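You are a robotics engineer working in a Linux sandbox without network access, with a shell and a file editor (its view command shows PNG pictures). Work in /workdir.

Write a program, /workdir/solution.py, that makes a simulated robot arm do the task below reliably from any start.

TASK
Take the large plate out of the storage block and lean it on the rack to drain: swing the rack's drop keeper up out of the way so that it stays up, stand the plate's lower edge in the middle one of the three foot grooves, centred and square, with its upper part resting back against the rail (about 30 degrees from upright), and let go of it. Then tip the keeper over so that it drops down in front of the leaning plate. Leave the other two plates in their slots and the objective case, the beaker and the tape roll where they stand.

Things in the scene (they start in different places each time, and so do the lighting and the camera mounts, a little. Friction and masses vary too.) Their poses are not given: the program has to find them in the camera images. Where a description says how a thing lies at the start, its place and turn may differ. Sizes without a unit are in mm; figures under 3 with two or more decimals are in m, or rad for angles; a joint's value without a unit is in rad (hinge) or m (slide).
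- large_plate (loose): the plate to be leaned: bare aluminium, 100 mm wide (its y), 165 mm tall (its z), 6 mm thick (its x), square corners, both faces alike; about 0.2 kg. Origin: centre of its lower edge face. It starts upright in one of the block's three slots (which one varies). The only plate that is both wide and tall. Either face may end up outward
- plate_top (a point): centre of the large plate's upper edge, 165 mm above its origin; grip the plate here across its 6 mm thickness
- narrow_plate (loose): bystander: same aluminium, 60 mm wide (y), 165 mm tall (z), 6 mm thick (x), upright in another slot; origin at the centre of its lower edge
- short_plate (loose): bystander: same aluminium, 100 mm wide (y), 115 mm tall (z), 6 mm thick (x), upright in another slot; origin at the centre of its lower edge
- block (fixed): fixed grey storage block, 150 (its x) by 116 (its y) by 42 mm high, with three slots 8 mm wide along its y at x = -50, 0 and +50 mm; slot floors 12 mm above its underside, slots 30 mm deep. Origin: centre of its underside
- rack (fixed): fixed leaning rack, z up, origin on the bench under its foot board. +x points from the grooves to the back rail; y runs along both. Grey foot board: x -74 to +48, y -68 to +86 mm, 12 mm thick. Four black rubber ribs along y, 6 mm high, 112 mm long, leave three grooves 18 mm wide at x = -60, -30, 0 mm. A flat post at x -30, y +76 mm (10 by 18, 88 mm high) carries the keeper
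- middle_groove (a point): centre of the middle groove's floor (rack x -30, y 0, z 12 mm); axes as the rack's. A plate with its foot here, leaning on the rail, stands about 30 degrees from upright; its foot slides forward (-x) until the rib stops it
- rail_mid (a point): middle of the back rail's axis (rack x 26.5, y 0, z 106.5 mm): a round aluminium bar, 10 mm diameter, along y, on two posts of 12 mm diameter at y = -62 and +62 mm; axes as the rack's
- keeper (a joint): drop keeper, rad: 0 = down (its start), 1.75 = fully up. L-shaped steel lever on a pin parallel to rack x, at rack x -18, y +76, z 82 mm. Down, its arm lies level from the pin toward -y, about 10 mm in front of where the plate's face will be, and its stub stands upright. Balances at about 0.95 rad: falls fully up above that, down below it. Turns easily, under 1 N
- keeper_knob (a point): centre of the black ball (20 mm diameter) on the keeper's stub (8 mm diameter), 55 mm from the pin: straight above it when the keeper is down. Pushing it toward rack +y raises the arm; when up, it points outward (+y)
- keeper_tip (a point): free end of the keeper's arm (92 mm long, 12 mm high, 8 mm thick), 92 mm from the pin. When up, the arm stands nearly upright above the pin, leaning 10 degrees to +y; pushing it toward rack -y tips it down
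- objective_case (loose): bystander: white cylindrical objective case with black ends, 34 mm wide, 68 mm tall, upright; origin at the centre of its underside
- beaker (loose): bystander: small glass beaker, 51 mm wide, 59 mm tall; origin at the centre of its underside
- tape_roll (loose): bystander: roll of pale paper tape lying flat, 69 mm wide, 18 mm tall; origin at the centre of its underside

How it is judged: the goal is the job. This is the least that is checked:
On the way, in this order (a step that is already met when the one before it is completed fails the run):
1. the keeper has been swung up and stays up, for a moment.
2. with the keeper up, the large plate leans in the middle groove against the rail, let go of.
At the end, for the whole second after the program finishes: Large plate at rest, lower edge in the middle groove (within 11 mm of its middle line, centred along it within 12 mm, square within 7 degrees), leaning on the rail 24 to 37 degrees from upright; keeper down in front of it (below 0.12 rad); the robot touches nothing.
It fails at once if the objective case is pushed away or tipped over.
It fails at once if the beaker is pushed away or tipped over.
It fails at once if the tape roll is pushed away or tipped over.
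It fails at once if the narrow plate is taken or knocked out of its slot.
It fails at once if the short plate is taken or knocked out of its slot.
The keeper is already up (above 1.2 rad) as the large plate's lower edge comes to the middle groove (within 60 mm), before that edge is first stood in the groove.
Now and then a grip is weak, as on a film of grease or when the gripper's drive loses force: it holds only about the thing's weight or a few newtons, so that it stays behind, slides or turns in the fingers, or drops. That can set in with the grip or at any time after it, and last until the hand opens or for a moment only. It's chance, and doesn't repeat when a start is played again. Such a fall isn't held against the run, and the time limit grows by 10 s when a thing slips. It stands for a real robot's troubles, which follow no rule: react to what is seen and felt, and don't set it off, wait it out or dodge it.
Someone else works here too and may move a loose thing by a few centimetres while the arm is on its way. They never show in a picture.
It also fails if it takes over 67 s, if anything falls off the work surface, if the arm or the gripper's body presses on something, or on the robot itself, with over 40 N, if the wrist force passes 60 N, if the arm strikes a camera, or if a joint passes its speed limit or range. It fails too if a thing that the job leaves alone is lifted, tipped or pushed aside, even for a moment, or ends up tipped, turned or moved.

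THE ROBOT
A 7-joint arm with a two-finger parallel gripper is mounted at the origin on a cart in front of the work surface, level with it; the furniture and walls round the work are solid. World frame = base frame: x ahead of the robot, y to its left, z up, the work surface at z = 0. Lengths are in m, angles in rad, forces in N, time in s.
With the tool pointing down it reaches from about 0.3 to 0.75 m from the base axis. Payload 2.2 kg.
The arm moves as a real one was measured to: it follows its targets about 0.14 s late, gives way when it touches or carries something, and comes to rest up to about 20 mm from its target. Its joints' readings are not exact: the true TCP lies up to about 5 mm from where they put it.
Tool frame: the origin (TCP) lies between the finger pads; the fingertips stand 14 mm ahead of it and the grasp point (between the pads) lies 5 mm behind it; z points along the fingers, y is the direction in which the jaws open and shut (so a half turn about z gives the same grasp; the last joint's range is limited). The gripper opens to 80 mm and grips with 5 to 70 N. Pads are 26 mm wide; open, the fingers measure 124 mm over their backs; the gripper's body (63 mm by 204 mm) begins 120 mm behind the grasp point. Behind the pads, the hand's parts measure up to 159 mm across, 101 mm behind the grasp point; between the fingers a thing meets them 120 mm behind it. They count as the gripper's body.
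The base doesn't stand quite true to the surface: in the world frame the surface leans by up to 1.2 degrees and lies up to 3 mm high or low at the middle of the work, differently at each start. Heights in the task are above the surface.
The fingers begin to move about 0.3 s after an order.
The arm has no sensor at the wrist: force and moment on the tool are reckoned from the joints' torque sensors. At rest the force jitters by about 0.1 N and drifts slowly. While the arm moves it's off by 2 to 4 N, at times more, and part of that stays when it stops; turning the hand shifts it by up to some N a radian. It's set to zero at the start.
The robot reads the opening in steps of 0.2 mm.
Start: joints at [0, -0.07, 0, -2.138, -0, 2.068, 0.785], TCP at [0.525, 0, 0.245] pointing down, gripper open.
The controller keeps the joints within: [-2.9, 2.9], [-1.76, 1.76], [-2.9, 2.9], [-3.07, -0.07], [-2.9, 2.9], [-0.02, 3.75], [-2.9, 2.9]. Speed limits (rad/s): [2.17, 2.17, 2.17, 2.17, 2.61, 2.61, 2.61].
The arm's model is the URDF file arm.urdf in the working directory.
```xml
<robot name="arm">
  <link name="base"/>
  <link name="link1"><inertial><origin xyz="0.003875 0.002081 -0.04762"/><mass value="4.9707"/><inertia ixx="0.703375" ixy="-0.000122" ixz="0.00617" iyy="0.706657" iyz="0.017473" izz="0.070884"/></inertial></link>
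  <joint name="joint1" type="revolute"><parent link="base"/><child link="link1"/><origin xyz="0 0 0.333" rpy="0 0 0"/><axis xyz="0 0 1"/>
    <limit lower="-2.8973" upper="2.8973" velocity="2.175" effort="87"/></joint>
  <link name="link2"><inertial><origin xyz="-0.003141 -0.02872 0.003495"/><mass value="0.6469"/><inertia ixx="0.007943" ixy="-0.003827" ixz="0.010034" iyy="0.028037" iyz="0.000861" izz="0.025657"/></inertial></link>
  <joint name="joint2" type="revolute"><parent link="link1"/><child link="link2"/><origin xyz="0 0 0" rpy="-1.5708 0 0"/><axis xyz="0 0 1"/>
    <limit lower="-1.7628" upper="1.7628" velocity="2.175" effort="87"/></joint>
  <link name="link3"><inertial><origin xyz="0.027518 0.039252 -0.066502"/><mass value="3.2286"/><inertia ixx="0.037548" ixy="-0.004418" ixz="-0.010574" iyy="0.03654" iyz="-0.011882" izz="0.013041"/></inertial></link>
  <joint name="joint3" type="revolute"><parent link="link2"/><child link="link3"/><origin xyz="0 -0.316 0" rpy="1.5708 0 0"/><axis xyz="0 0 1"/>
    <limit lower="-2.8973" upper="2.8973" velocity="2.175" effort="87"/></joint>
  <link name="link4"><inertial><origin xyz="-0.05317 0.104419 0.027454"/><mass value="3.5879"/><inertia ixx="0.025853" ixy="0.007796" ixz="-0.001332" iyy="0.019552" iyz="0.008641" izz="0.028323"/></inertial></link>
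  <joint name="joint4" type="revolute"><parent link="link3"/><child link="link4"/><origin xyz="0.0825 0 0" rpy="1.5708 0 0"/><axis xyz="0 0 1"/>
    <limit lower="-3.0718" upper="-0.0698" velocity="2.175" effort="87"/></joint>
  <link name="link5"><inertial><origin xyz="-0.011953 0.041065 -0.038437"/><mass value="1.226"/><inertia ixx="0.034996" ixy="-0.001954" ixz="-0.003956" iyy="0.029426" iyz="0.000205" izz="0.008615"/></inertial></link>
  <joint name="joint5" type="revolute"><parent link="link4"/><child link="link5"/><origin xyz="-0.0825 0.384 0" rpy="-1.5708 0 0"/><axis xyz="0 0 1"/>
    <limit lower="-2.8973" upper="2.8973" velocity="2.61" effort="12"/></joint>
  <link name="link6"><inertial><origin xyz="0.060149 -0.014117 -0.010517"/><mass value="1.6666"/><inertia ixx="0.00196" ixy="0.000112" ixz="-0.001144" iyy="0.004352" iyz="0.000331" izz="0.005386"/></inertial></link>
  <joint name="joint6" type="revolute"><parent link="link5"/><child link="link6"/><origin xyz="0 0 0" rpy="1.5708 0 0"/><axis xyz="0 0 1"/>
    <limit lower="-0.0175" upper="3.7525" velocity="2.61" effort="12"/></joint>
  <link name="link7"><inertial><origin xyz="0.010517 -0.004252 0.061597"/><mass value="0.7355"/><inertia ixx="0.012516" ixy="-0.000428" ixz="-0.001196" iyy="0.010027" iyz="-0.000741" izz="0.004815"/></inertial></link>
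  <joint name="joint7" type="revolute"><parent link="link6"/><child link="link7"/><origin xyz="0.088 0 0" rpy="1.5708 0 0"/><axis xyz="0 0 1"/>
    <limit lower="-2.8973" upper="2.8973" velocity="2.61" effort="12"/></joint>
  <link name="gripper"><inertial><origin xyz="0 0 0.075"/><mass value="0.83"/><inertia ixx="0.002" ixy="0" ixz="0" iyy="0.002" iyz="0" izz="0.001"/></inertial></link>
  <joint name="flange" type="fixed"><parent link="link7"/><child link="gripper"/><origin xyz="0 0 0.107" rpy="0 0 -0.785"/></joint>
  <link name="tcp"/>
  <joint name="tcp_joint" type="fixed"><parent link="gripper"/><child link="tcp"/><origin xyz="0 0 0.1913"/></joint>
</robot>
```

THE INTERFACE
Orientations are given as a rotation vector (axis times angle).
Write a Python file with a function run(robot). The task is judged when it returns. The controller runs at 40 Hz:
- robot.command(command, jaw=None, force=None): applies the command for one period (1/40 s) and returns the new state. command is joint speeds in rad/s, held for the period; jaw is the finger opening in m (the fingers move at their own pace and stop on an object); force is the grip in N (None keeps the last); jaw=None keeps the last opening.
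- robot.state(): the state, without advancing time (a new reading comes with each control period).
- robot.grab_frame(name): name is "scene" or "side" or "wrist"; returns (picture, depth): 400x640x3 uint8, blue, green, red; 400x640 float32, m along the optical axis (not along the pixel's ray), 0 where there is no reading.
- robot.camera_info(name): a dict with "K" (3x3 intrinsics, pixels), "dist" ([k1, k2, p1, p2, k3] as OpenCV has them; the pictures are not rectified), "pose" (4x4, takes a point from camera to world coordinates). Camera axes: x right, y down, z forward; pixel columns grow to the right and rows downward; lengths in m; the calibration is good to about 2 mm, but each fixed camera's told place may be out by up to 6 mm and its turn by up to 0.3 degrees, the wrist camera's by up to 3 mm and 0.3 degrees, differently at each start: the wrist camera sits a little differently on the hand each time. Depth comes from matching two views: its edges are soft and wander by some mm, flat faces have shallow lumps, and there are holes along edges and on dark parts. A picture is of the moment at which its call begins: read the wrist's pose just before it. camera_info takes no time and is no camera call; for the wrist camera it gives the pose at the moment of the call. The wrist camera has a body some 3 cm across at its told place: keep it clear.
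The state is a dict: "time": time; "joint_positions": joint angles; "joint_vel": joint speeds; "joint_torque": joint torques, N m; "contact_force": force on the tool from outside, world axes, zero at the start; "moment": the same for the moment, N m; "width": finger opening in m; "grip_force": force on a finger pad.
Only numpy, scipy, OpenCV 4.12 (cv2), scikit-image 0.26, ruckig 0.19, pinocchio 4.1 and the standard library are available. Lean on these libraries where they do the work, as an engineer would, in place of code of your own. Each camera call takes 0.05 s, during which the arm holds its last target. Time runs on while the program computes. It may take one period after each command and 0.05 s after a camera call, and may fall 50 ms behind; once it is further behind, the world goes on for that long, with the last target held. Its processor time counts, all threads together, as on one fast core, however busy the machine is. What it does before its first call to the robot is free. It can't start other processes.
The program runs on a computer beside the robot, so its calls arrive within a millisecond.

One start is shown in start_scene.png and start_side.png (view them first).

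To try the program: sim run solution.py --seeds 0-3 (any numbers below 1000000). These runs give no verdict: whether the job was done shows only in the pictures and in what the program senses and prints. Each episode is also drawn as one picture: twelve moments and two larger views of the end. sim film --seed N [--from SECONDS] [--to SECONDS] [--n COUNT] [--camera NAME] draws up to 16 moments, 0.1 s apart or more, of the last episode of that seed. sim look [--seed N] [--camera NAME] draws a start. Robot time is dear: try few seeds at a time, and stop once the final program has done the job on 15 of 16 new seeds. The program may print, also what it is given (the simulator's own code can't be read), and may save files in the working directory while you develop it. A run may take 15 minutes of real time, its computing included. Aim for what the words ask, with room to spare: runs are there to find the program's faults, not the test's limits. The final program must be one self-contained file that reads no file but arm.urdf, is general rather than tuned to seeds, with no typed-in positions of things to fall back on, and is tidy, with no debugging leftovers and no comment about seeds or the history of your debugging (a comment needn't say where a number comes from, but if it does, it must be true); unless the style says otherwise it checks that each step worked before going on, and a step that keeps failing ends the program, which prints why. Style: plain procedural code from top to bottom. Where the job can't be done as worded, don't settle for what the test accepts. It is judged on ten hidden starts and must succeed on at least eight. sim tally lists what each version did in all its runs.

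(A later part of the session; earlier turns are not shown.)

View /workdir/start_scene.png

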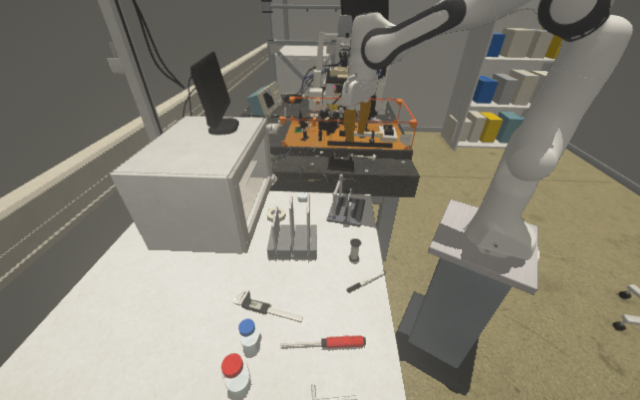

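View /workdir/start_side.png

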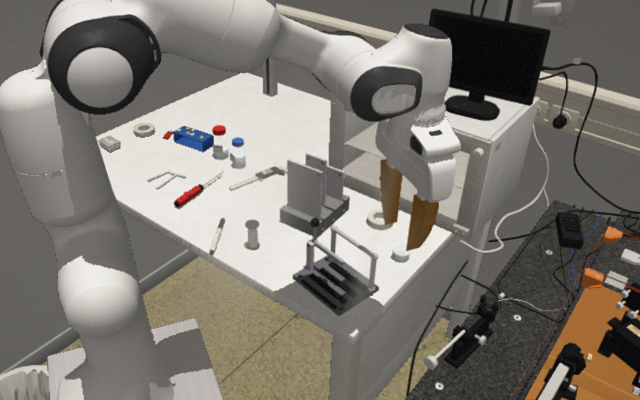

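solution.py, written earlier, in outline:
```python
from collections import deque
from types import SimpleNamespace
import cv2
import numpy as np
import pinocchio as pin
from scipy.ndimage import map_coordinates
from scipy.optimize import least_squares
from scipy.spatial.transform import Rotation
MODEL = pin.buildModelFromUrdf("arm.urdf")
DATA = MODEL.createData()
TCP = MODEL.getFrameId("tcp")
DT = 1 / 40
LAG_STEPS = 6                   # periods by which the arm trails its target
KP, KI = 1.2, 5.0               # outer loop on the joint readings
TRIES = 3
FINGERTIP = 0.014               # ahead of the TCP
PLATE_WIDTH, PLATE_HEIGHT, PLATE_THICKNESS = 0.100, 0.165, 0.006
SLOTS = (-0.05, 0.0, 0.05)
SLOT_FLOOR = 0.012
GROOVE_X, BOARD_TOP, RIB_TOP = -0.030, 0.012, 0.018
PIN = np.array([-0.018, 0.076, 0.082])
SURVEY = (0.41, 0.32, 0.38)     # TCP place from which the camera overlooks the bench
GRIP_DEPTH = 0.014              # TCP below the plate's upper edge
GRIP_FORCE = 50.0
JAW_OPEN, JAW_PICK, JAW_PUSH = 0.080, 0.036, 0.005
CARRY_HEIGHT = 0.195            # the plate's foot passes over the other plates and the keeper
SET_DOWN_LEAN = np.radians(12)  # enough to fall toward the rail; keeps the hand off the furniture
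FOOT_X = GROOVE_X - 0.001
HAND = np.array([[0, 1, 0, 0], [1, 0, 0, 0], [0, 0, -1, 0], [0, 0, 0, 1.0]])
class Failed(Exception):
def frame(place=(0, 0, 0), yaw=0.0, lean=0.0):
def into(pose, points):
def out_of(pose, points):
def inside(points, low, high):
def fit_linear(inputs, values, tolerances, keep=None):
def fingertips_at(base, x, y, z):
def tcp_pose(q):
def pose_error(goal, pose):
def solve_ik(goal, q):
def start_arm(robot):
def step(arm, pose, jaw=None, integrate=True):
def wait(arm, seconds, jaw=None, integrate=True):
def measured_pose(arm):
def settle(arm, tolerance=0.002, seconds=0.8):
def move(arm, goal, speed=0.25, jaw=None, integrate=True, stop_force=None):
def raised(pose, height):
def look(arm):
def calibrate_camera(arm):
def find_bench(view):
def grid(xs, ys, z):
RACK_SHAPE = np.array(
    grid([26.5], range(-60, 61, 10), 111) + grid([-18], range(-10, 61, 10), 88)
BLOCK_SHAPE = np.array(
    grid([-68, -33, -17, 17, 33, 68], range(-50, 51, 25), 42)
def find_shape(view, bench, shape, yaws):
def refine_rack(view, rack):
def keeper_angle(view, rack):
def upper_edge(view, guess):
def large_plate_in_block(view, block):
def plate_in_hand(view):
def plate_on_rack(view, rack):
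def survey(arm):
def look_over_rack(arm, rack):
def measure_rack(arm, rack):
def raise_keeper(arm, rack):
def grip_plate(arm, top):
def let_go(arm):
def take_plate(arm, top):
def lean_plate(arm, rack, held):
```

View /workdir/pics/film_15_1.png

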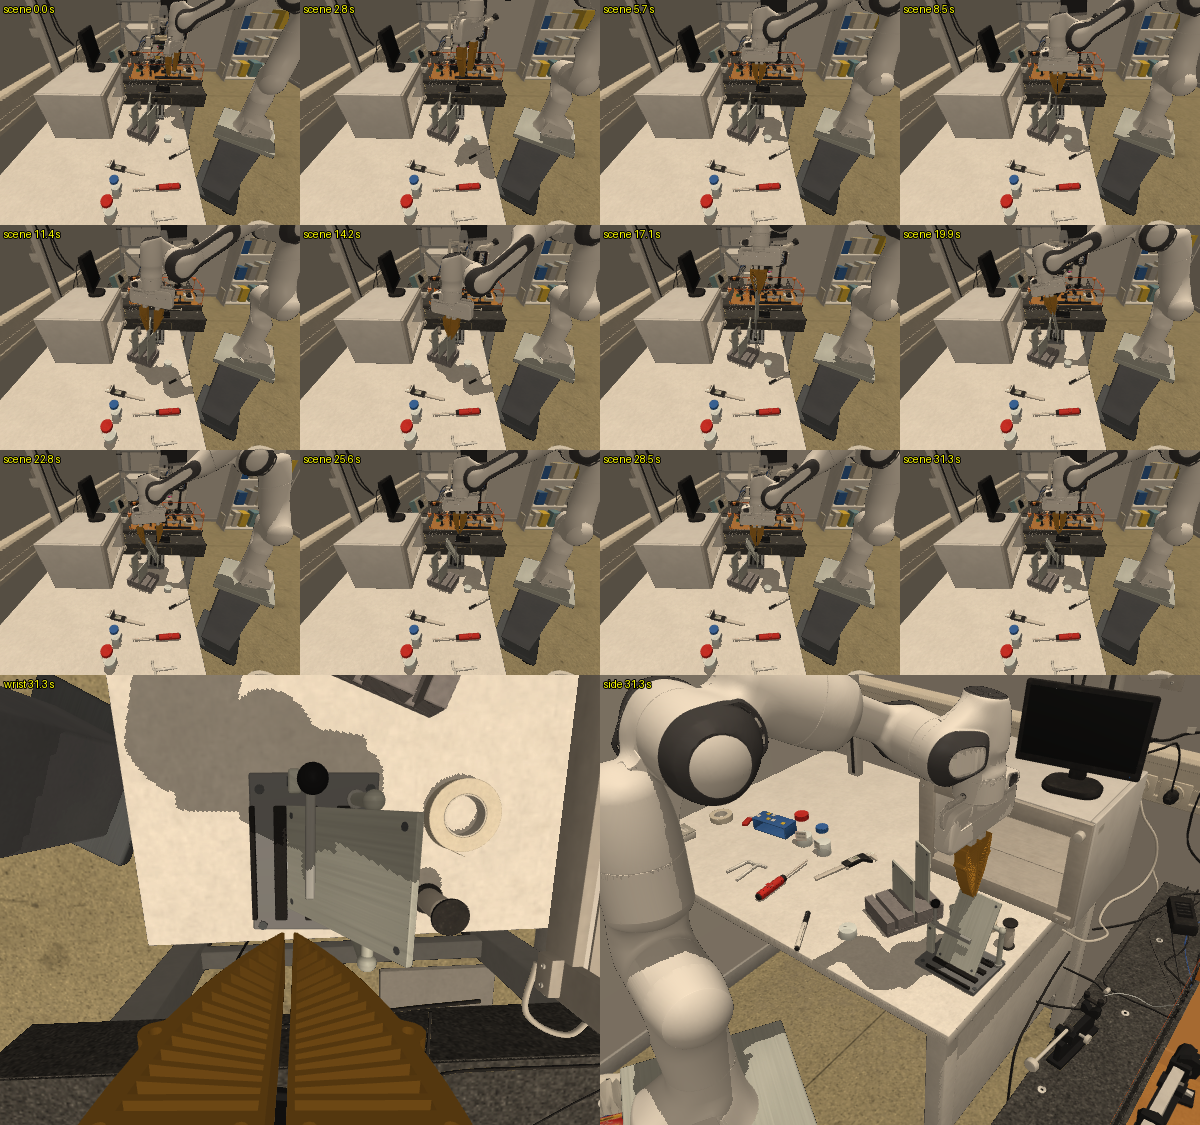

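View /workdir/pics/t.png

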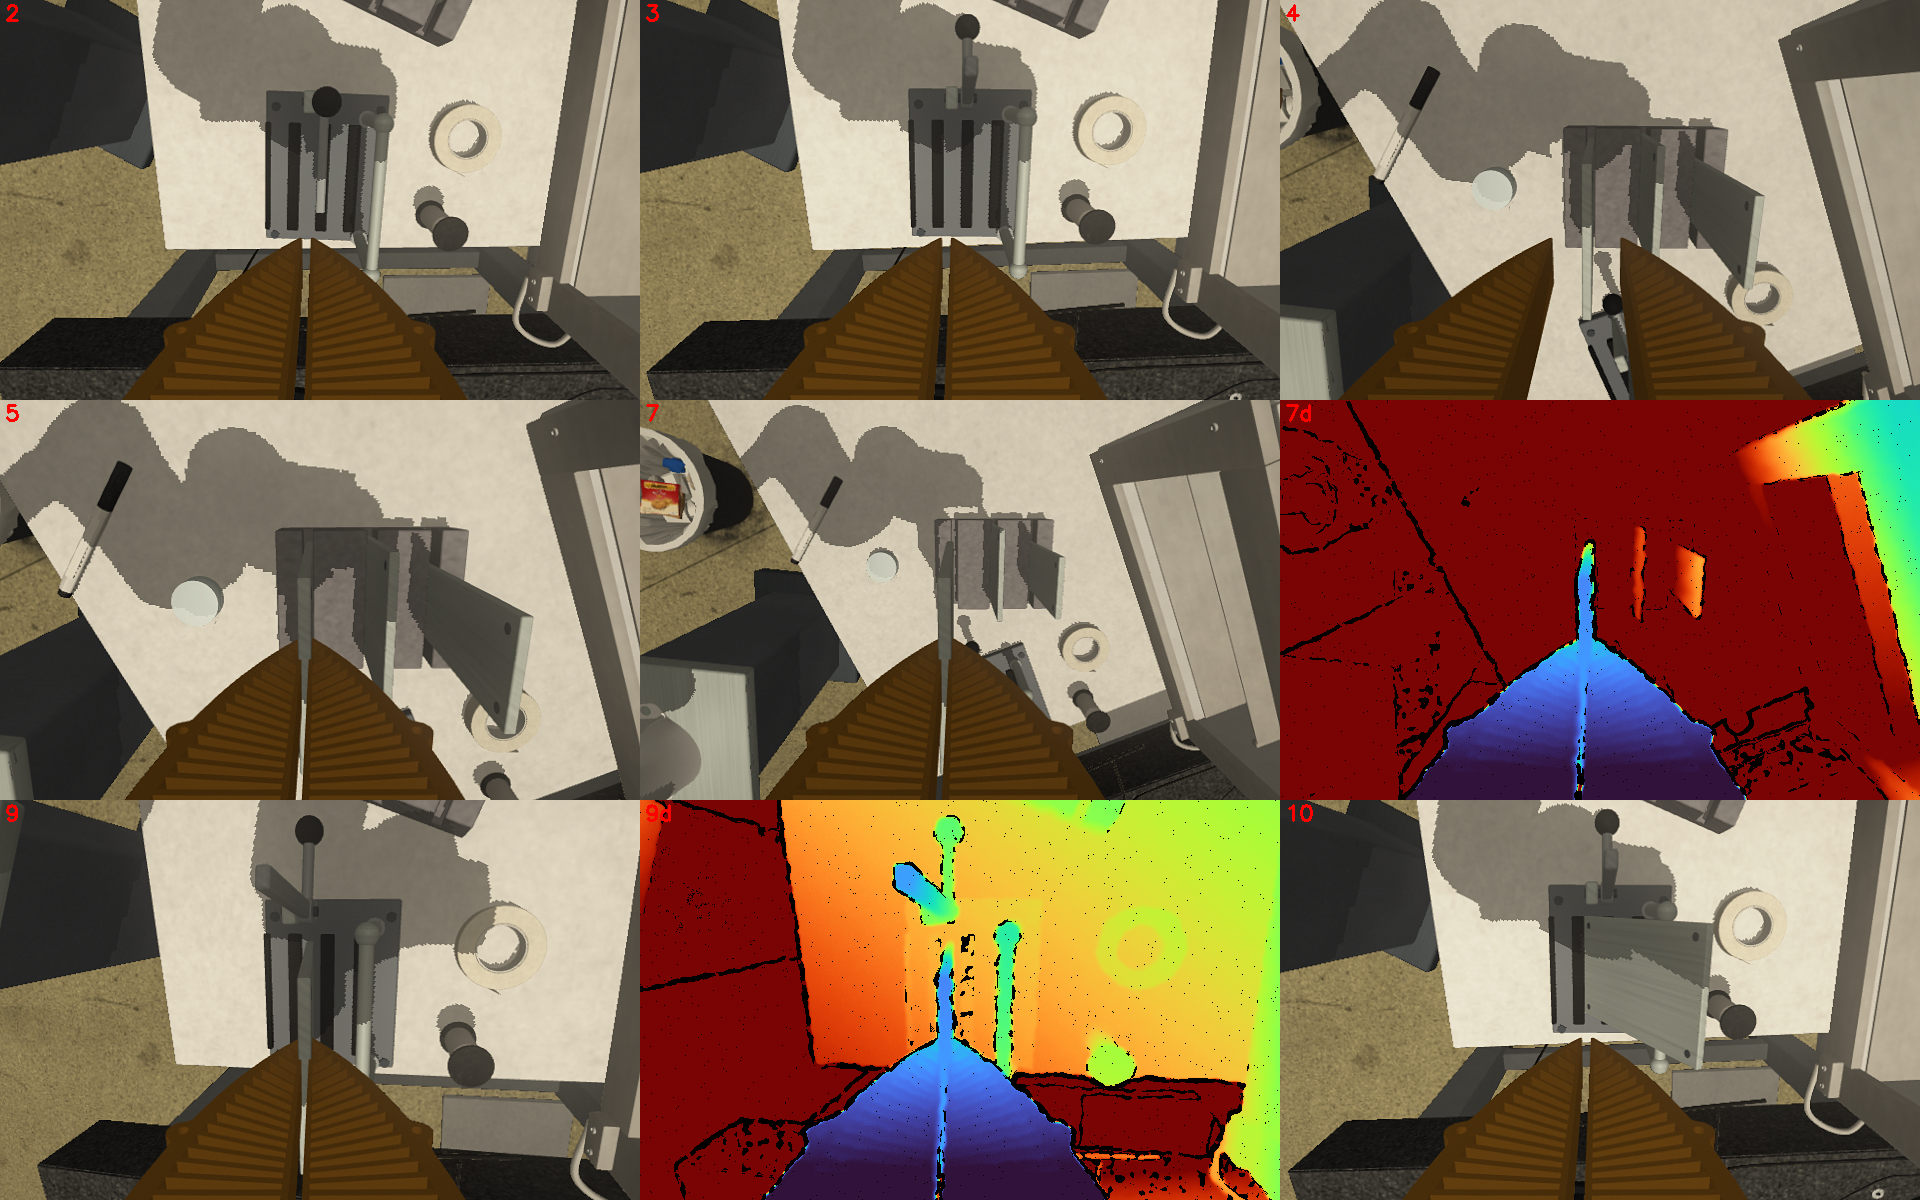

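```bash
cd /workdir; cat > off.py <<'E'
import pickle,numpy as np,cv2
from types import SimpleNamespace
import solution as S
np.set_printoptions(precision=1,suppress=True,linewidth=170)
def load(s): return pickle.load(open(f'd/r{s}.pkl','rb'))
def view(v):
    arm=SimpleNamespace(camera_shift=0.,robot=SimpleNamespace(state=lambda:dict(width=v['width']),camera_info=lambda n:dict(K=v['K'],dist=v['dist'],pose=v['camera']),grab_frame=lambda n:(v['picture'],v['depth'])))
    m=S.measured_pose;S.measured_pose=lambda a:v['hand'];r=S.look(arm);S.measured_pose=m;return r
E
python3 - <<'E'
from off import *
o=load(1);ims=[];cr=[]
for k in (5,6,7,8,9):
    v=view(o['views'][k]);p=S.inside(v.in_hand,(-.06,-.002,-.04),(.08,.002,.16))*1e3
    im=np.full((800,380,3),255,np.uint8)
    for g in range(-20,160,10): im[(g+40)*4,:]=220
    for g in range(-20,70,10): im[:,(g+20)*4]=220
    for x,y,z in p: cv2.circle(im,(int((x+20)*4),int((z+40)*4)),1,(0,0,255))
    ims.append(im);c=v.picture[110:310,258:353];cr.append(cv2.resize(np.clip(c*1.8,0,255).astype(np.uint8),None,fx=4,fy=4,interpolation=cv2.INTER_CUBIC))
cv2.imwrite('pics/t.png',np.vstack([np.hstack(ims),np.hstack(cr)]))
R=o['rack']
for s,g,m in o['log'][::4]:
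    if 12<s['time']<24: print(round(s['time'],2),S.into(R,g[:3,3])*1e3,(m-g)[:3,3]@R[:3,:3]*1e3,s['contact_force']@R[:3,:3],round(s['width']*1e3,1),round(s['grip_force'],1))
E
```

View /workdir/pics/t.png

```text
12.09 [ -0.1 233.4 187. ] [-1.8 -0.9 16.6] [5.  7.1 2. ] 36.0 0.0
12.19 [ -0.2 232.9 176.4] [-3.5 -0.4 15.9] [5.2 8.4 0.7] 36.0 0.0
12.29 [ -0.2 232.6 168.2] [-3.4 -1.2 10.3] [4.8 7.4 1.5] 36.0 0.0
12.39 [ -0.3 232.4 163.6] [-1.5 -2.3  2.7] [ 4.9  6.6 -1. ] 36.0 0.0
12.49 [ -0.3 232.4 162.4] [ 0.1 -2.4 -2.9] [ 5.7  7.8 -0.1] 36.0 0.0
12.59 [ -0.3 232.4 162.4] [ 0.4 -1.2 -3.5] [5.6 8.6 1.2] 36.0 0.0
12.69 [ -0.3 232.4 162.4] [ 0.5 -0.  -2.7] [5.2 8.9 1.3] 36.0 0.0
12.79 [ -0.3 232.4 162.4] [ 0.8 -0.2 -2. ] [4.3 8.6 0.5] 36.0 0.0
12.89 [ -0.3 232.4 162.4] [ 1.  -0.8 -1.4] [5.5 7.6 0. ] 36.0 0.0
12.99 [ -0.3 232.4 162.4] [ 1.1 -0.8 -1.1] [5.4 7.1 0.1] 36.0 0.0
13.09 [ -0.3 232.4 162.4] [ 1.  -0.1 -1. ] [ 5.7  7.5 -0.1] 36.0 0.0
13.19 [ -0.3 232.4 162.4] [ 1.   0.4 -0.9] [ 4.4  7.3 -0. ] 36.0 0.0
13.29 [ -0.3 232.4 162.4] [ 1.1  0.2 -0.6] [5.2 7.5 0.4] 36.0 0.0
13.39 [ -0.3 232.4 162.4] [ 1.2 -0.2 -0.4] [5.4 7.1 0.7] 36.0 0.0
13.49 [ -0.3 232.4 162.4] [ 1.2 -0.2 -0.3] [5.6 7.2 0.9] 36.0 0.0
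13.59 [ -0.3 232.4 162.4] [ 1.2  0.1 -0.3] [5.6 6.7 0.6] 36.0 0.0
13.69 [ -0.3 232.4 162.4] [ 1.1  0.3 -0.3] [5.6 7.2 0.4] 36.0 0.0
13.79 [ -0.3 232.4 162.4] [ 1.2  0.2 -0.3] [ 6.1  7.2 -0.5] 35.3 0.0
13.89 [ -0.3 232.4 162.4] [ 1.2 -0.  -0.3] [ 5.9  7.4 -0.6] 27.6 0.0
13.99 [ -0.3 232.4 162.4] [ 1.2  0.  -0.3] [ 6.1  7.2 -0.3] 17.8 0.0
14.09 [ -0.3 232.4 162.4] [ 1.2  0.2 -0.3] [ 5.   7.9 -0.1] 7.9 0.3
14.19 [ -0.3 232.4 162.4] [ 1.1  0.3 -0.3] [5.2 7.5 0.3] 3.9 50.0
14.29 [ -0.3 232.4 162.4] [ 1.1  0.3 -0.3] [5.5 7.9 0.4] 3.9 50.0
14.44 [ -0.3 232.4 162.5] [ 1.1  0.3 -0.3] [ 5.   7.7 -0.1] 3.9 50.0
14.54 [ -0.3 232.4 164.9] [ 1.   0.3 -2.7] [ 5.6  7.9 -0.4] 3.9 50.0
14.64 [ -0.3 232.4 171.4] [ 0.7  0.2 -9.1] [ 6.1  8.3 -2.4] 3.9 50.0
14.74 [ -0.3 232.4 178. ] [ -0.9  -0.4 -13.9] [ 6.1  6.6 -4.1] 3.9 50.0
14.84 [ -0.3 232.4 180.4] [-0.9 -0.7 -8.5] [ 6.2  8.2 -4. ] 3.9 50.0
14.94 [ -0.3 232.4 180.4] [-0.9 -0.4  2. ] [ 4.6  7.7 -1.7] 3.9 50.0
15.04 [ -0.3 232.4 180.4] [-0.8  0.3  6.7] [ 4.7  6.4 -1.8] 3.9 50.0
15.19 [ -0.3 232.4 180.9] [-1.9 -0.2  2.9] [ 7.   6.3 -3. ] 3.9 50.0
15.29 [ -0.3 232.4 185.6] [-2.  -1.2 -3.4] [ 6.9  7.1 -4.1] 3.9 50.0
15.39 [ -0.3 232.4 197.5] [ -1.1  -1.  -14.4] [ 5.3  7.1 -4.2] 3.9 50.0
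15.49 [ -0.3 232.4 216.9] [ -0.2   0.  -28.3] [ 5.3  6.7 -5.7] 3.9 50.0
15.59 [ -0.3 232.4 242.1] [  0.4   0.8 -36.4] [ 4.7  7.3 -6.2] 3.9 50.0
15.69 [ -0.3 232.4 270. ] [  0.5   1.2 -34. ] [ 5.7  7.1 -4.4] 3.9 50.0
15.79 [ -0.3 232.4 296.9] [ -1.4   1.  -25.1] [ 5.   6.8 -1.7] 3.9 50.0
15.89 [ -0.3 232.4 319.5] [ -4.8   0.4 -16.4] [ 3.7  7.6 -3.1] 3.9 50.0
15.99 [ -0.3 232.4 335.3] [ -5.9   0.1 -10.5] [ 4.4  7.1 -1.7] 3.9 50.0
16.09 [ -0.3 232.4 343.4] [-4.9  0.3 -4.7] [ 4.8  6.1 -1.7] 3.9 50.0
16.19 [ -0.3 232.4 345.4] [-3.   0.6  1.7] [ 4.3  7.7 -1.7] 3.9 50.0
16.34 [ -0.3 232.  345.4] [-0.1  1.4  3.6] [ 5.7  7.1 -1.8] 3.9 50.0
16.44 [ -0.8 228.4 345.4] [0.6 4.8 1.1] [ 4.7  7.6 -2.8] 3.9 50.0
16.54 [ -2.2 218.5 345.2] [ 2.3 12.6  0.5] [ 4.7  9.3 -1.7] 3.9 50.0
16.64 [ -4.5 201.6 344.9] [ 5.6 21.9  0.7] [ 5.8 10.3 -2.4] 3.9 50.0
16.74 [ -7.6 178.1 344.5] [ 8.5 29.1  0.2] [ 6.2 10.2 -2.9] 3.9 50.0
16.84 [-11.5 149.6 344.1] [ 9.8 30.7 -0.2] [ 7.4  9.6 -2.7] 3.9 50.0
16.94 [-15.7 118.4 343.6] [ 6.8 29.8  0.6] [ 5.4  7.7 -2.9] 3.9 50.0
17.04 [-20.   87.2 343.1] [ 2.2 29.8  2.2] [ 4.3  8.5 -2.2] 3.9 50.0
17.14 [-23.8  58.7 342.6] [ 0.5 28.6  3. ] [ 3.7  8.6 -1.8] 3.9 50.0
17.24 [-27.   35.2 342.2] [ 0.6 23.6  1.9] [ 4.5  7.4 -1.7] 3.9 50.0
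17.34 [-29.3  18.3 341.9] [-3.1 15.8 -0.9] [ 4.1  6.5 -4.7] 3.9 50.0
17.44 [-30.7   8.5 341.8] [-5.3  7.4 -1.8] [ 3.5  7.3 -3.2] 3.9 50.0
17.54 [-31.2   4.8 341.7] [-2.5  0.7 -0.4] [ 3.4  7.8 -1.8] 3.9 50.0
17.64 [-31.2   4.4 341.7] [ 0.5 -2.2  0.1] [ 4.5  8.  -2.3] 3.9 50.0
17.74 [-31.2   4.4 341.7] [ 1.6 -0.1 -0.8] [ 5.   9.6 -3. ] 3.9 50.0
17.84 [-31.2   4.4 341.7] [ 1.7  1.8 -1. ] [ 5.2 10.2 -1.2] 3.9 50.0
17.94 [-31.2   4.4 341.7] [ 1.4  0.4 -1. ] [ 3.9  9.3 -1.5] 3.9 50.0
18.04 [-31.2   4.4 341.7] [ 1.  -1.5 -1. ] [ 3.7  8.8 -2.2] 3.9 50.0
18.14 [-31.2   4.4 341.7] [ 1.  -1.2 -1. ] [ 3.9  7.3 -1.9] 3.9 50.0
18.24 [-31.2   4.4 341.7] [ 1.4  0.6 -1. ] [ 3.8  7.4 -1.5] 3.9 50.0
18.34 [-31.2   4.4 341.7] [ 1.6  1.4 -1. ] [ 4.   7.6 -1.5] 3.9 50.0
18.44 [-31.2   4.4 341.7] [ 1.4  0.5 -0.9] [ 3.   8.2 -1.8] 3.9 50.0
18.54 [-31.2   4.4 341.7] [ 1.1 -0.5 -0.5] [ 3.7  8.1 -2.1] 3.9 50.0
18.69 [-31.1   4.4 341. ] [0.9 0.5 0.9] [ 4.4  7.7 -2. ] 3.9 50.0
18.79 [-29.9   4.3 334.7] [-0.1  1.6  7.3] [ 4.2  7.2 -3. ] 3.9 50.0
18.89 [-26.8   4.1 319. ] [-3.6  2.5 22. ] [ 3.7  7.5 -0.6] 3.9 50.0
18.99 [-22.1   3.7 294.6] [-10.4   1.9  37.2] [2.5 7.3 1.1] 3.9 50.0
19.09 [-16.3   3.3 264.8] [-12.6   1.   43.3] [3.9 7.1 0.4] 3.9 50.0
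19.19 [-10.4   2.9 234.3] [-10.7   1.2  36.7] [ 5.1  8.4 -1.2] 3.9 50.0
19.29 [ -5.4   2.5 208.1] [-9.   2.5 21.1] [ 5.8  9.2 -5.4] 3.9 50.0
19.39 [ -1.9   2.2 190.1] [-5.9  3.4  7. ] [ 5.1  7.8 -6.8] 3.9 50.0
19.49 [ -0.2   2.1 181.6] [-0.4  2.7 -0.9] [ 5.5  9.1 -4.8] 3.9 50.0
19.59 [  0.1   2.1 180.1] [ 4.1  0.4 -3.6] [ 5.5  9.3 -4.8] 3.9 50.0
19.69 [  0.1   2.1 180.1] [ 5.  -0.8 -2.5] [ 3.3  9.5 -3.2] 3.9 50.0
19.79 [  0.1   2.1 180.1] [ 4.7 -0.7 -1.6] [ 3.8  8.7 -4.1] 3.9 50.0
19.94 [  0.1   2.1 179.7] [ 3.8 -0.6 -0.7] [ 4.3  8.3 -4. ] 3.9 50.0
20.04 [ -0.    2.6 174.2] [ 3.7 -1.2  4.8] [ 4.3  9.  -3.8] 3.9 50.0
20.14 [ -0.1   3.1 168.7] [ 2.  -2.4  8.9] [ 5.7 10.1 -3.3] 3.9 50.0
20.24 [ -0.1   3.1 168.3] [-0.9 -0.1  5.5] [ 4.3  9.7 -4. ] 3.9 50.0
20.34 [ -0.1   3.1 168.3] [-3.5 -4.7  0.5] [ 5.3  9.  -3.7] 3.9 50.0
20.44 [ -0.1   3.1 168.3] [-3.7 -6.9 -1.7] [ 6.7  5.8 -4. ] 3.9 50.0
20.54 [ -0.1   3.1 168.3] [-1.7 -0.8 -1.3] [ 6.   7.7 -2. ] 3.9 50.0
20.64 [ -0.1   3.1 168.3] [ 0.1  4.2 -0.6] [ 4.3  6.7 -2.6] 3.9 50.0
20.74 [ -0.1   3.1 168.3] [ 0.1  2.6 -0.3] [ 4.1  8.6 -2.4] 3.9 50.0
20.84 [ -0.1   3.1 168.3] [-0.5 -0.2 -0.3] [ 4.4  7.6 -3.8] 3.9 50.0
20.94 [ -0.1   3.1 168.2] [-0.6 -0.6 -0.2] [ 4.9  8.9 -4.5] 3.9 50.0
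21.04 [ -0.1   3.1 167.8] [-0.6 -0.6  0.2] [ 4.5  8.4 -4. ] 3.9 50.0
21.14 [ -0.1   3.1 166.8] [-0.5 -0.6  1.2] [ 4.7  7.6 -4.3] 3.9 50.0
21.24 [ -0.1   3.1 165.2] [-0.6 -0.6  2.8] [ 5.2  7.4 -4.1] 3.9 50.0
21.34 [ -0.1   3.1 163.2] [-0.7 -0.5  4.3] [ 4.8  8.2 -3.8] 3.9 50.0
21.44 [ -0.1   3.1 161. ] [-1.1 -0.4  4.8] [ 4.6  8.2 -3.3] 3.9 50.0
21.54 [ -0.1   3.1 158.8] [-0.6 -0.5  3.9] [6.3 8.9 0.5] 3.9 50.0
21.64 [ -0.1   3.1 158.8] [ 0.1 -0.   3.3] [5.2 8.3 3. ] 3.9 50.0
21.74 [ -0.1   3.1 158.8] [ 0.1 -0.   3.3] [4.7 8.2 2.8] 3.9 50.0
21.84 [ -0.1   3.1 158.8] [ 0.1 -0.   3.3] [5.  8.4 3.1] 3.9 50.0
21.94 [ -0.1   3.1 158.8] [ 0.8 -0.2  3.3] [ 4.3  7.9 -0.5] 10.1 0.1
22.04 [ -0.1   3.1 158.8] [ 0.9 -0.2  2.9] [ 4.8  8.2 -1.1] 19.5 0.2
22.14 [ -0.1   3.1 158.8] [ 0.9 -0.2  2.7] [ 5.   8.2 -1.2] 29.6 0.2
22.24 [ -0.1   3.1 158.8] [ 0.8 -0.2  2.7] [ 4.9  8.  -1.1] 39.5 0.2
22.34 [  0.4   3.  158.6] [ 0.5 -0.2  2.7] [ 5.2  8.5 -0.9] 49.6 0.2
22.44 [  2.    2.8 157.8] [-0.1 -0.3  2.2] [ 4.6  8.4 -0.6] 59.5 0.2
22.54 [  4.7   2.5 156.5] [-0.1 -0.5  0.8] [ 5.4  9.  -0.1] 69.6 0.2
22.64 [  8.3   2.  154.7] [ 1.1 -0.  -1.3] [ 5.   9.1 -0.2] 78.1 0.0
22.74 [ 12.5   1.5 152.7] [ 1.5  1.7 -1.9] [ 5.8  8.2 -0.9] 79.8 0.0
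22.84 [ 16.5   1.  150.7] [0.1 2.  0.2] [5.4 8.8 0.1] 80.0 0.0
22.94 [ 20.    0.5 149. ] [-2.   2.3  3. ] [5.1 9.9 0.6] 80.0 0.0
23.04 [ 22.4   0.2 147.8] [-3.5  2.7  3.6] [ 3.1 10.9  0.9] 80.0 0.0
23.14 [ 23.7   0.  147.2] [-3.4  2.2  1.5] [4.2 9.  0.6] 80.0 0.0
23.24 [ 24.   0. 147.] [-2.2  1.6 -1. ] [ 4.9  8.7 -0.7] 80.0 0.0
23.34 [ 24.  -0. 147.] [-1.3  1.3 -1.2] [4.  9.  0.3] 80.0 0.0
23.44 [ 24.  -0. 147.] [-1.1  1.2 -0.8] [ 4.6  8.7 -0.1] 80.0 0.0
23.54 [ 24.  -0. 147.] [-1.1  1.1 -0.7] [4.7 9.2 0.3] 80.0 0.0
23.64 [ 24.    0.  148.6] [-1.1  1.  -2.3] [4.7 9.1 0.3] 80.0 0.0
23.74 [ 23.9   0.1 161.1] [ -0.4   0.6 -14. ] [ 3.8  9.2 -0.9] 80.0 0.0
23.84 [ 23.7   0.3 182.6] [  0.9  -0.1 -29.3] [ 4.8  7.5 -1.8] 80.0 0.0
23.94 [ 23.5   0.4 200.8] [  0.7  -0.3 -29.4] [ 5.2  9.4 -3.4] 80.0 0.0
```

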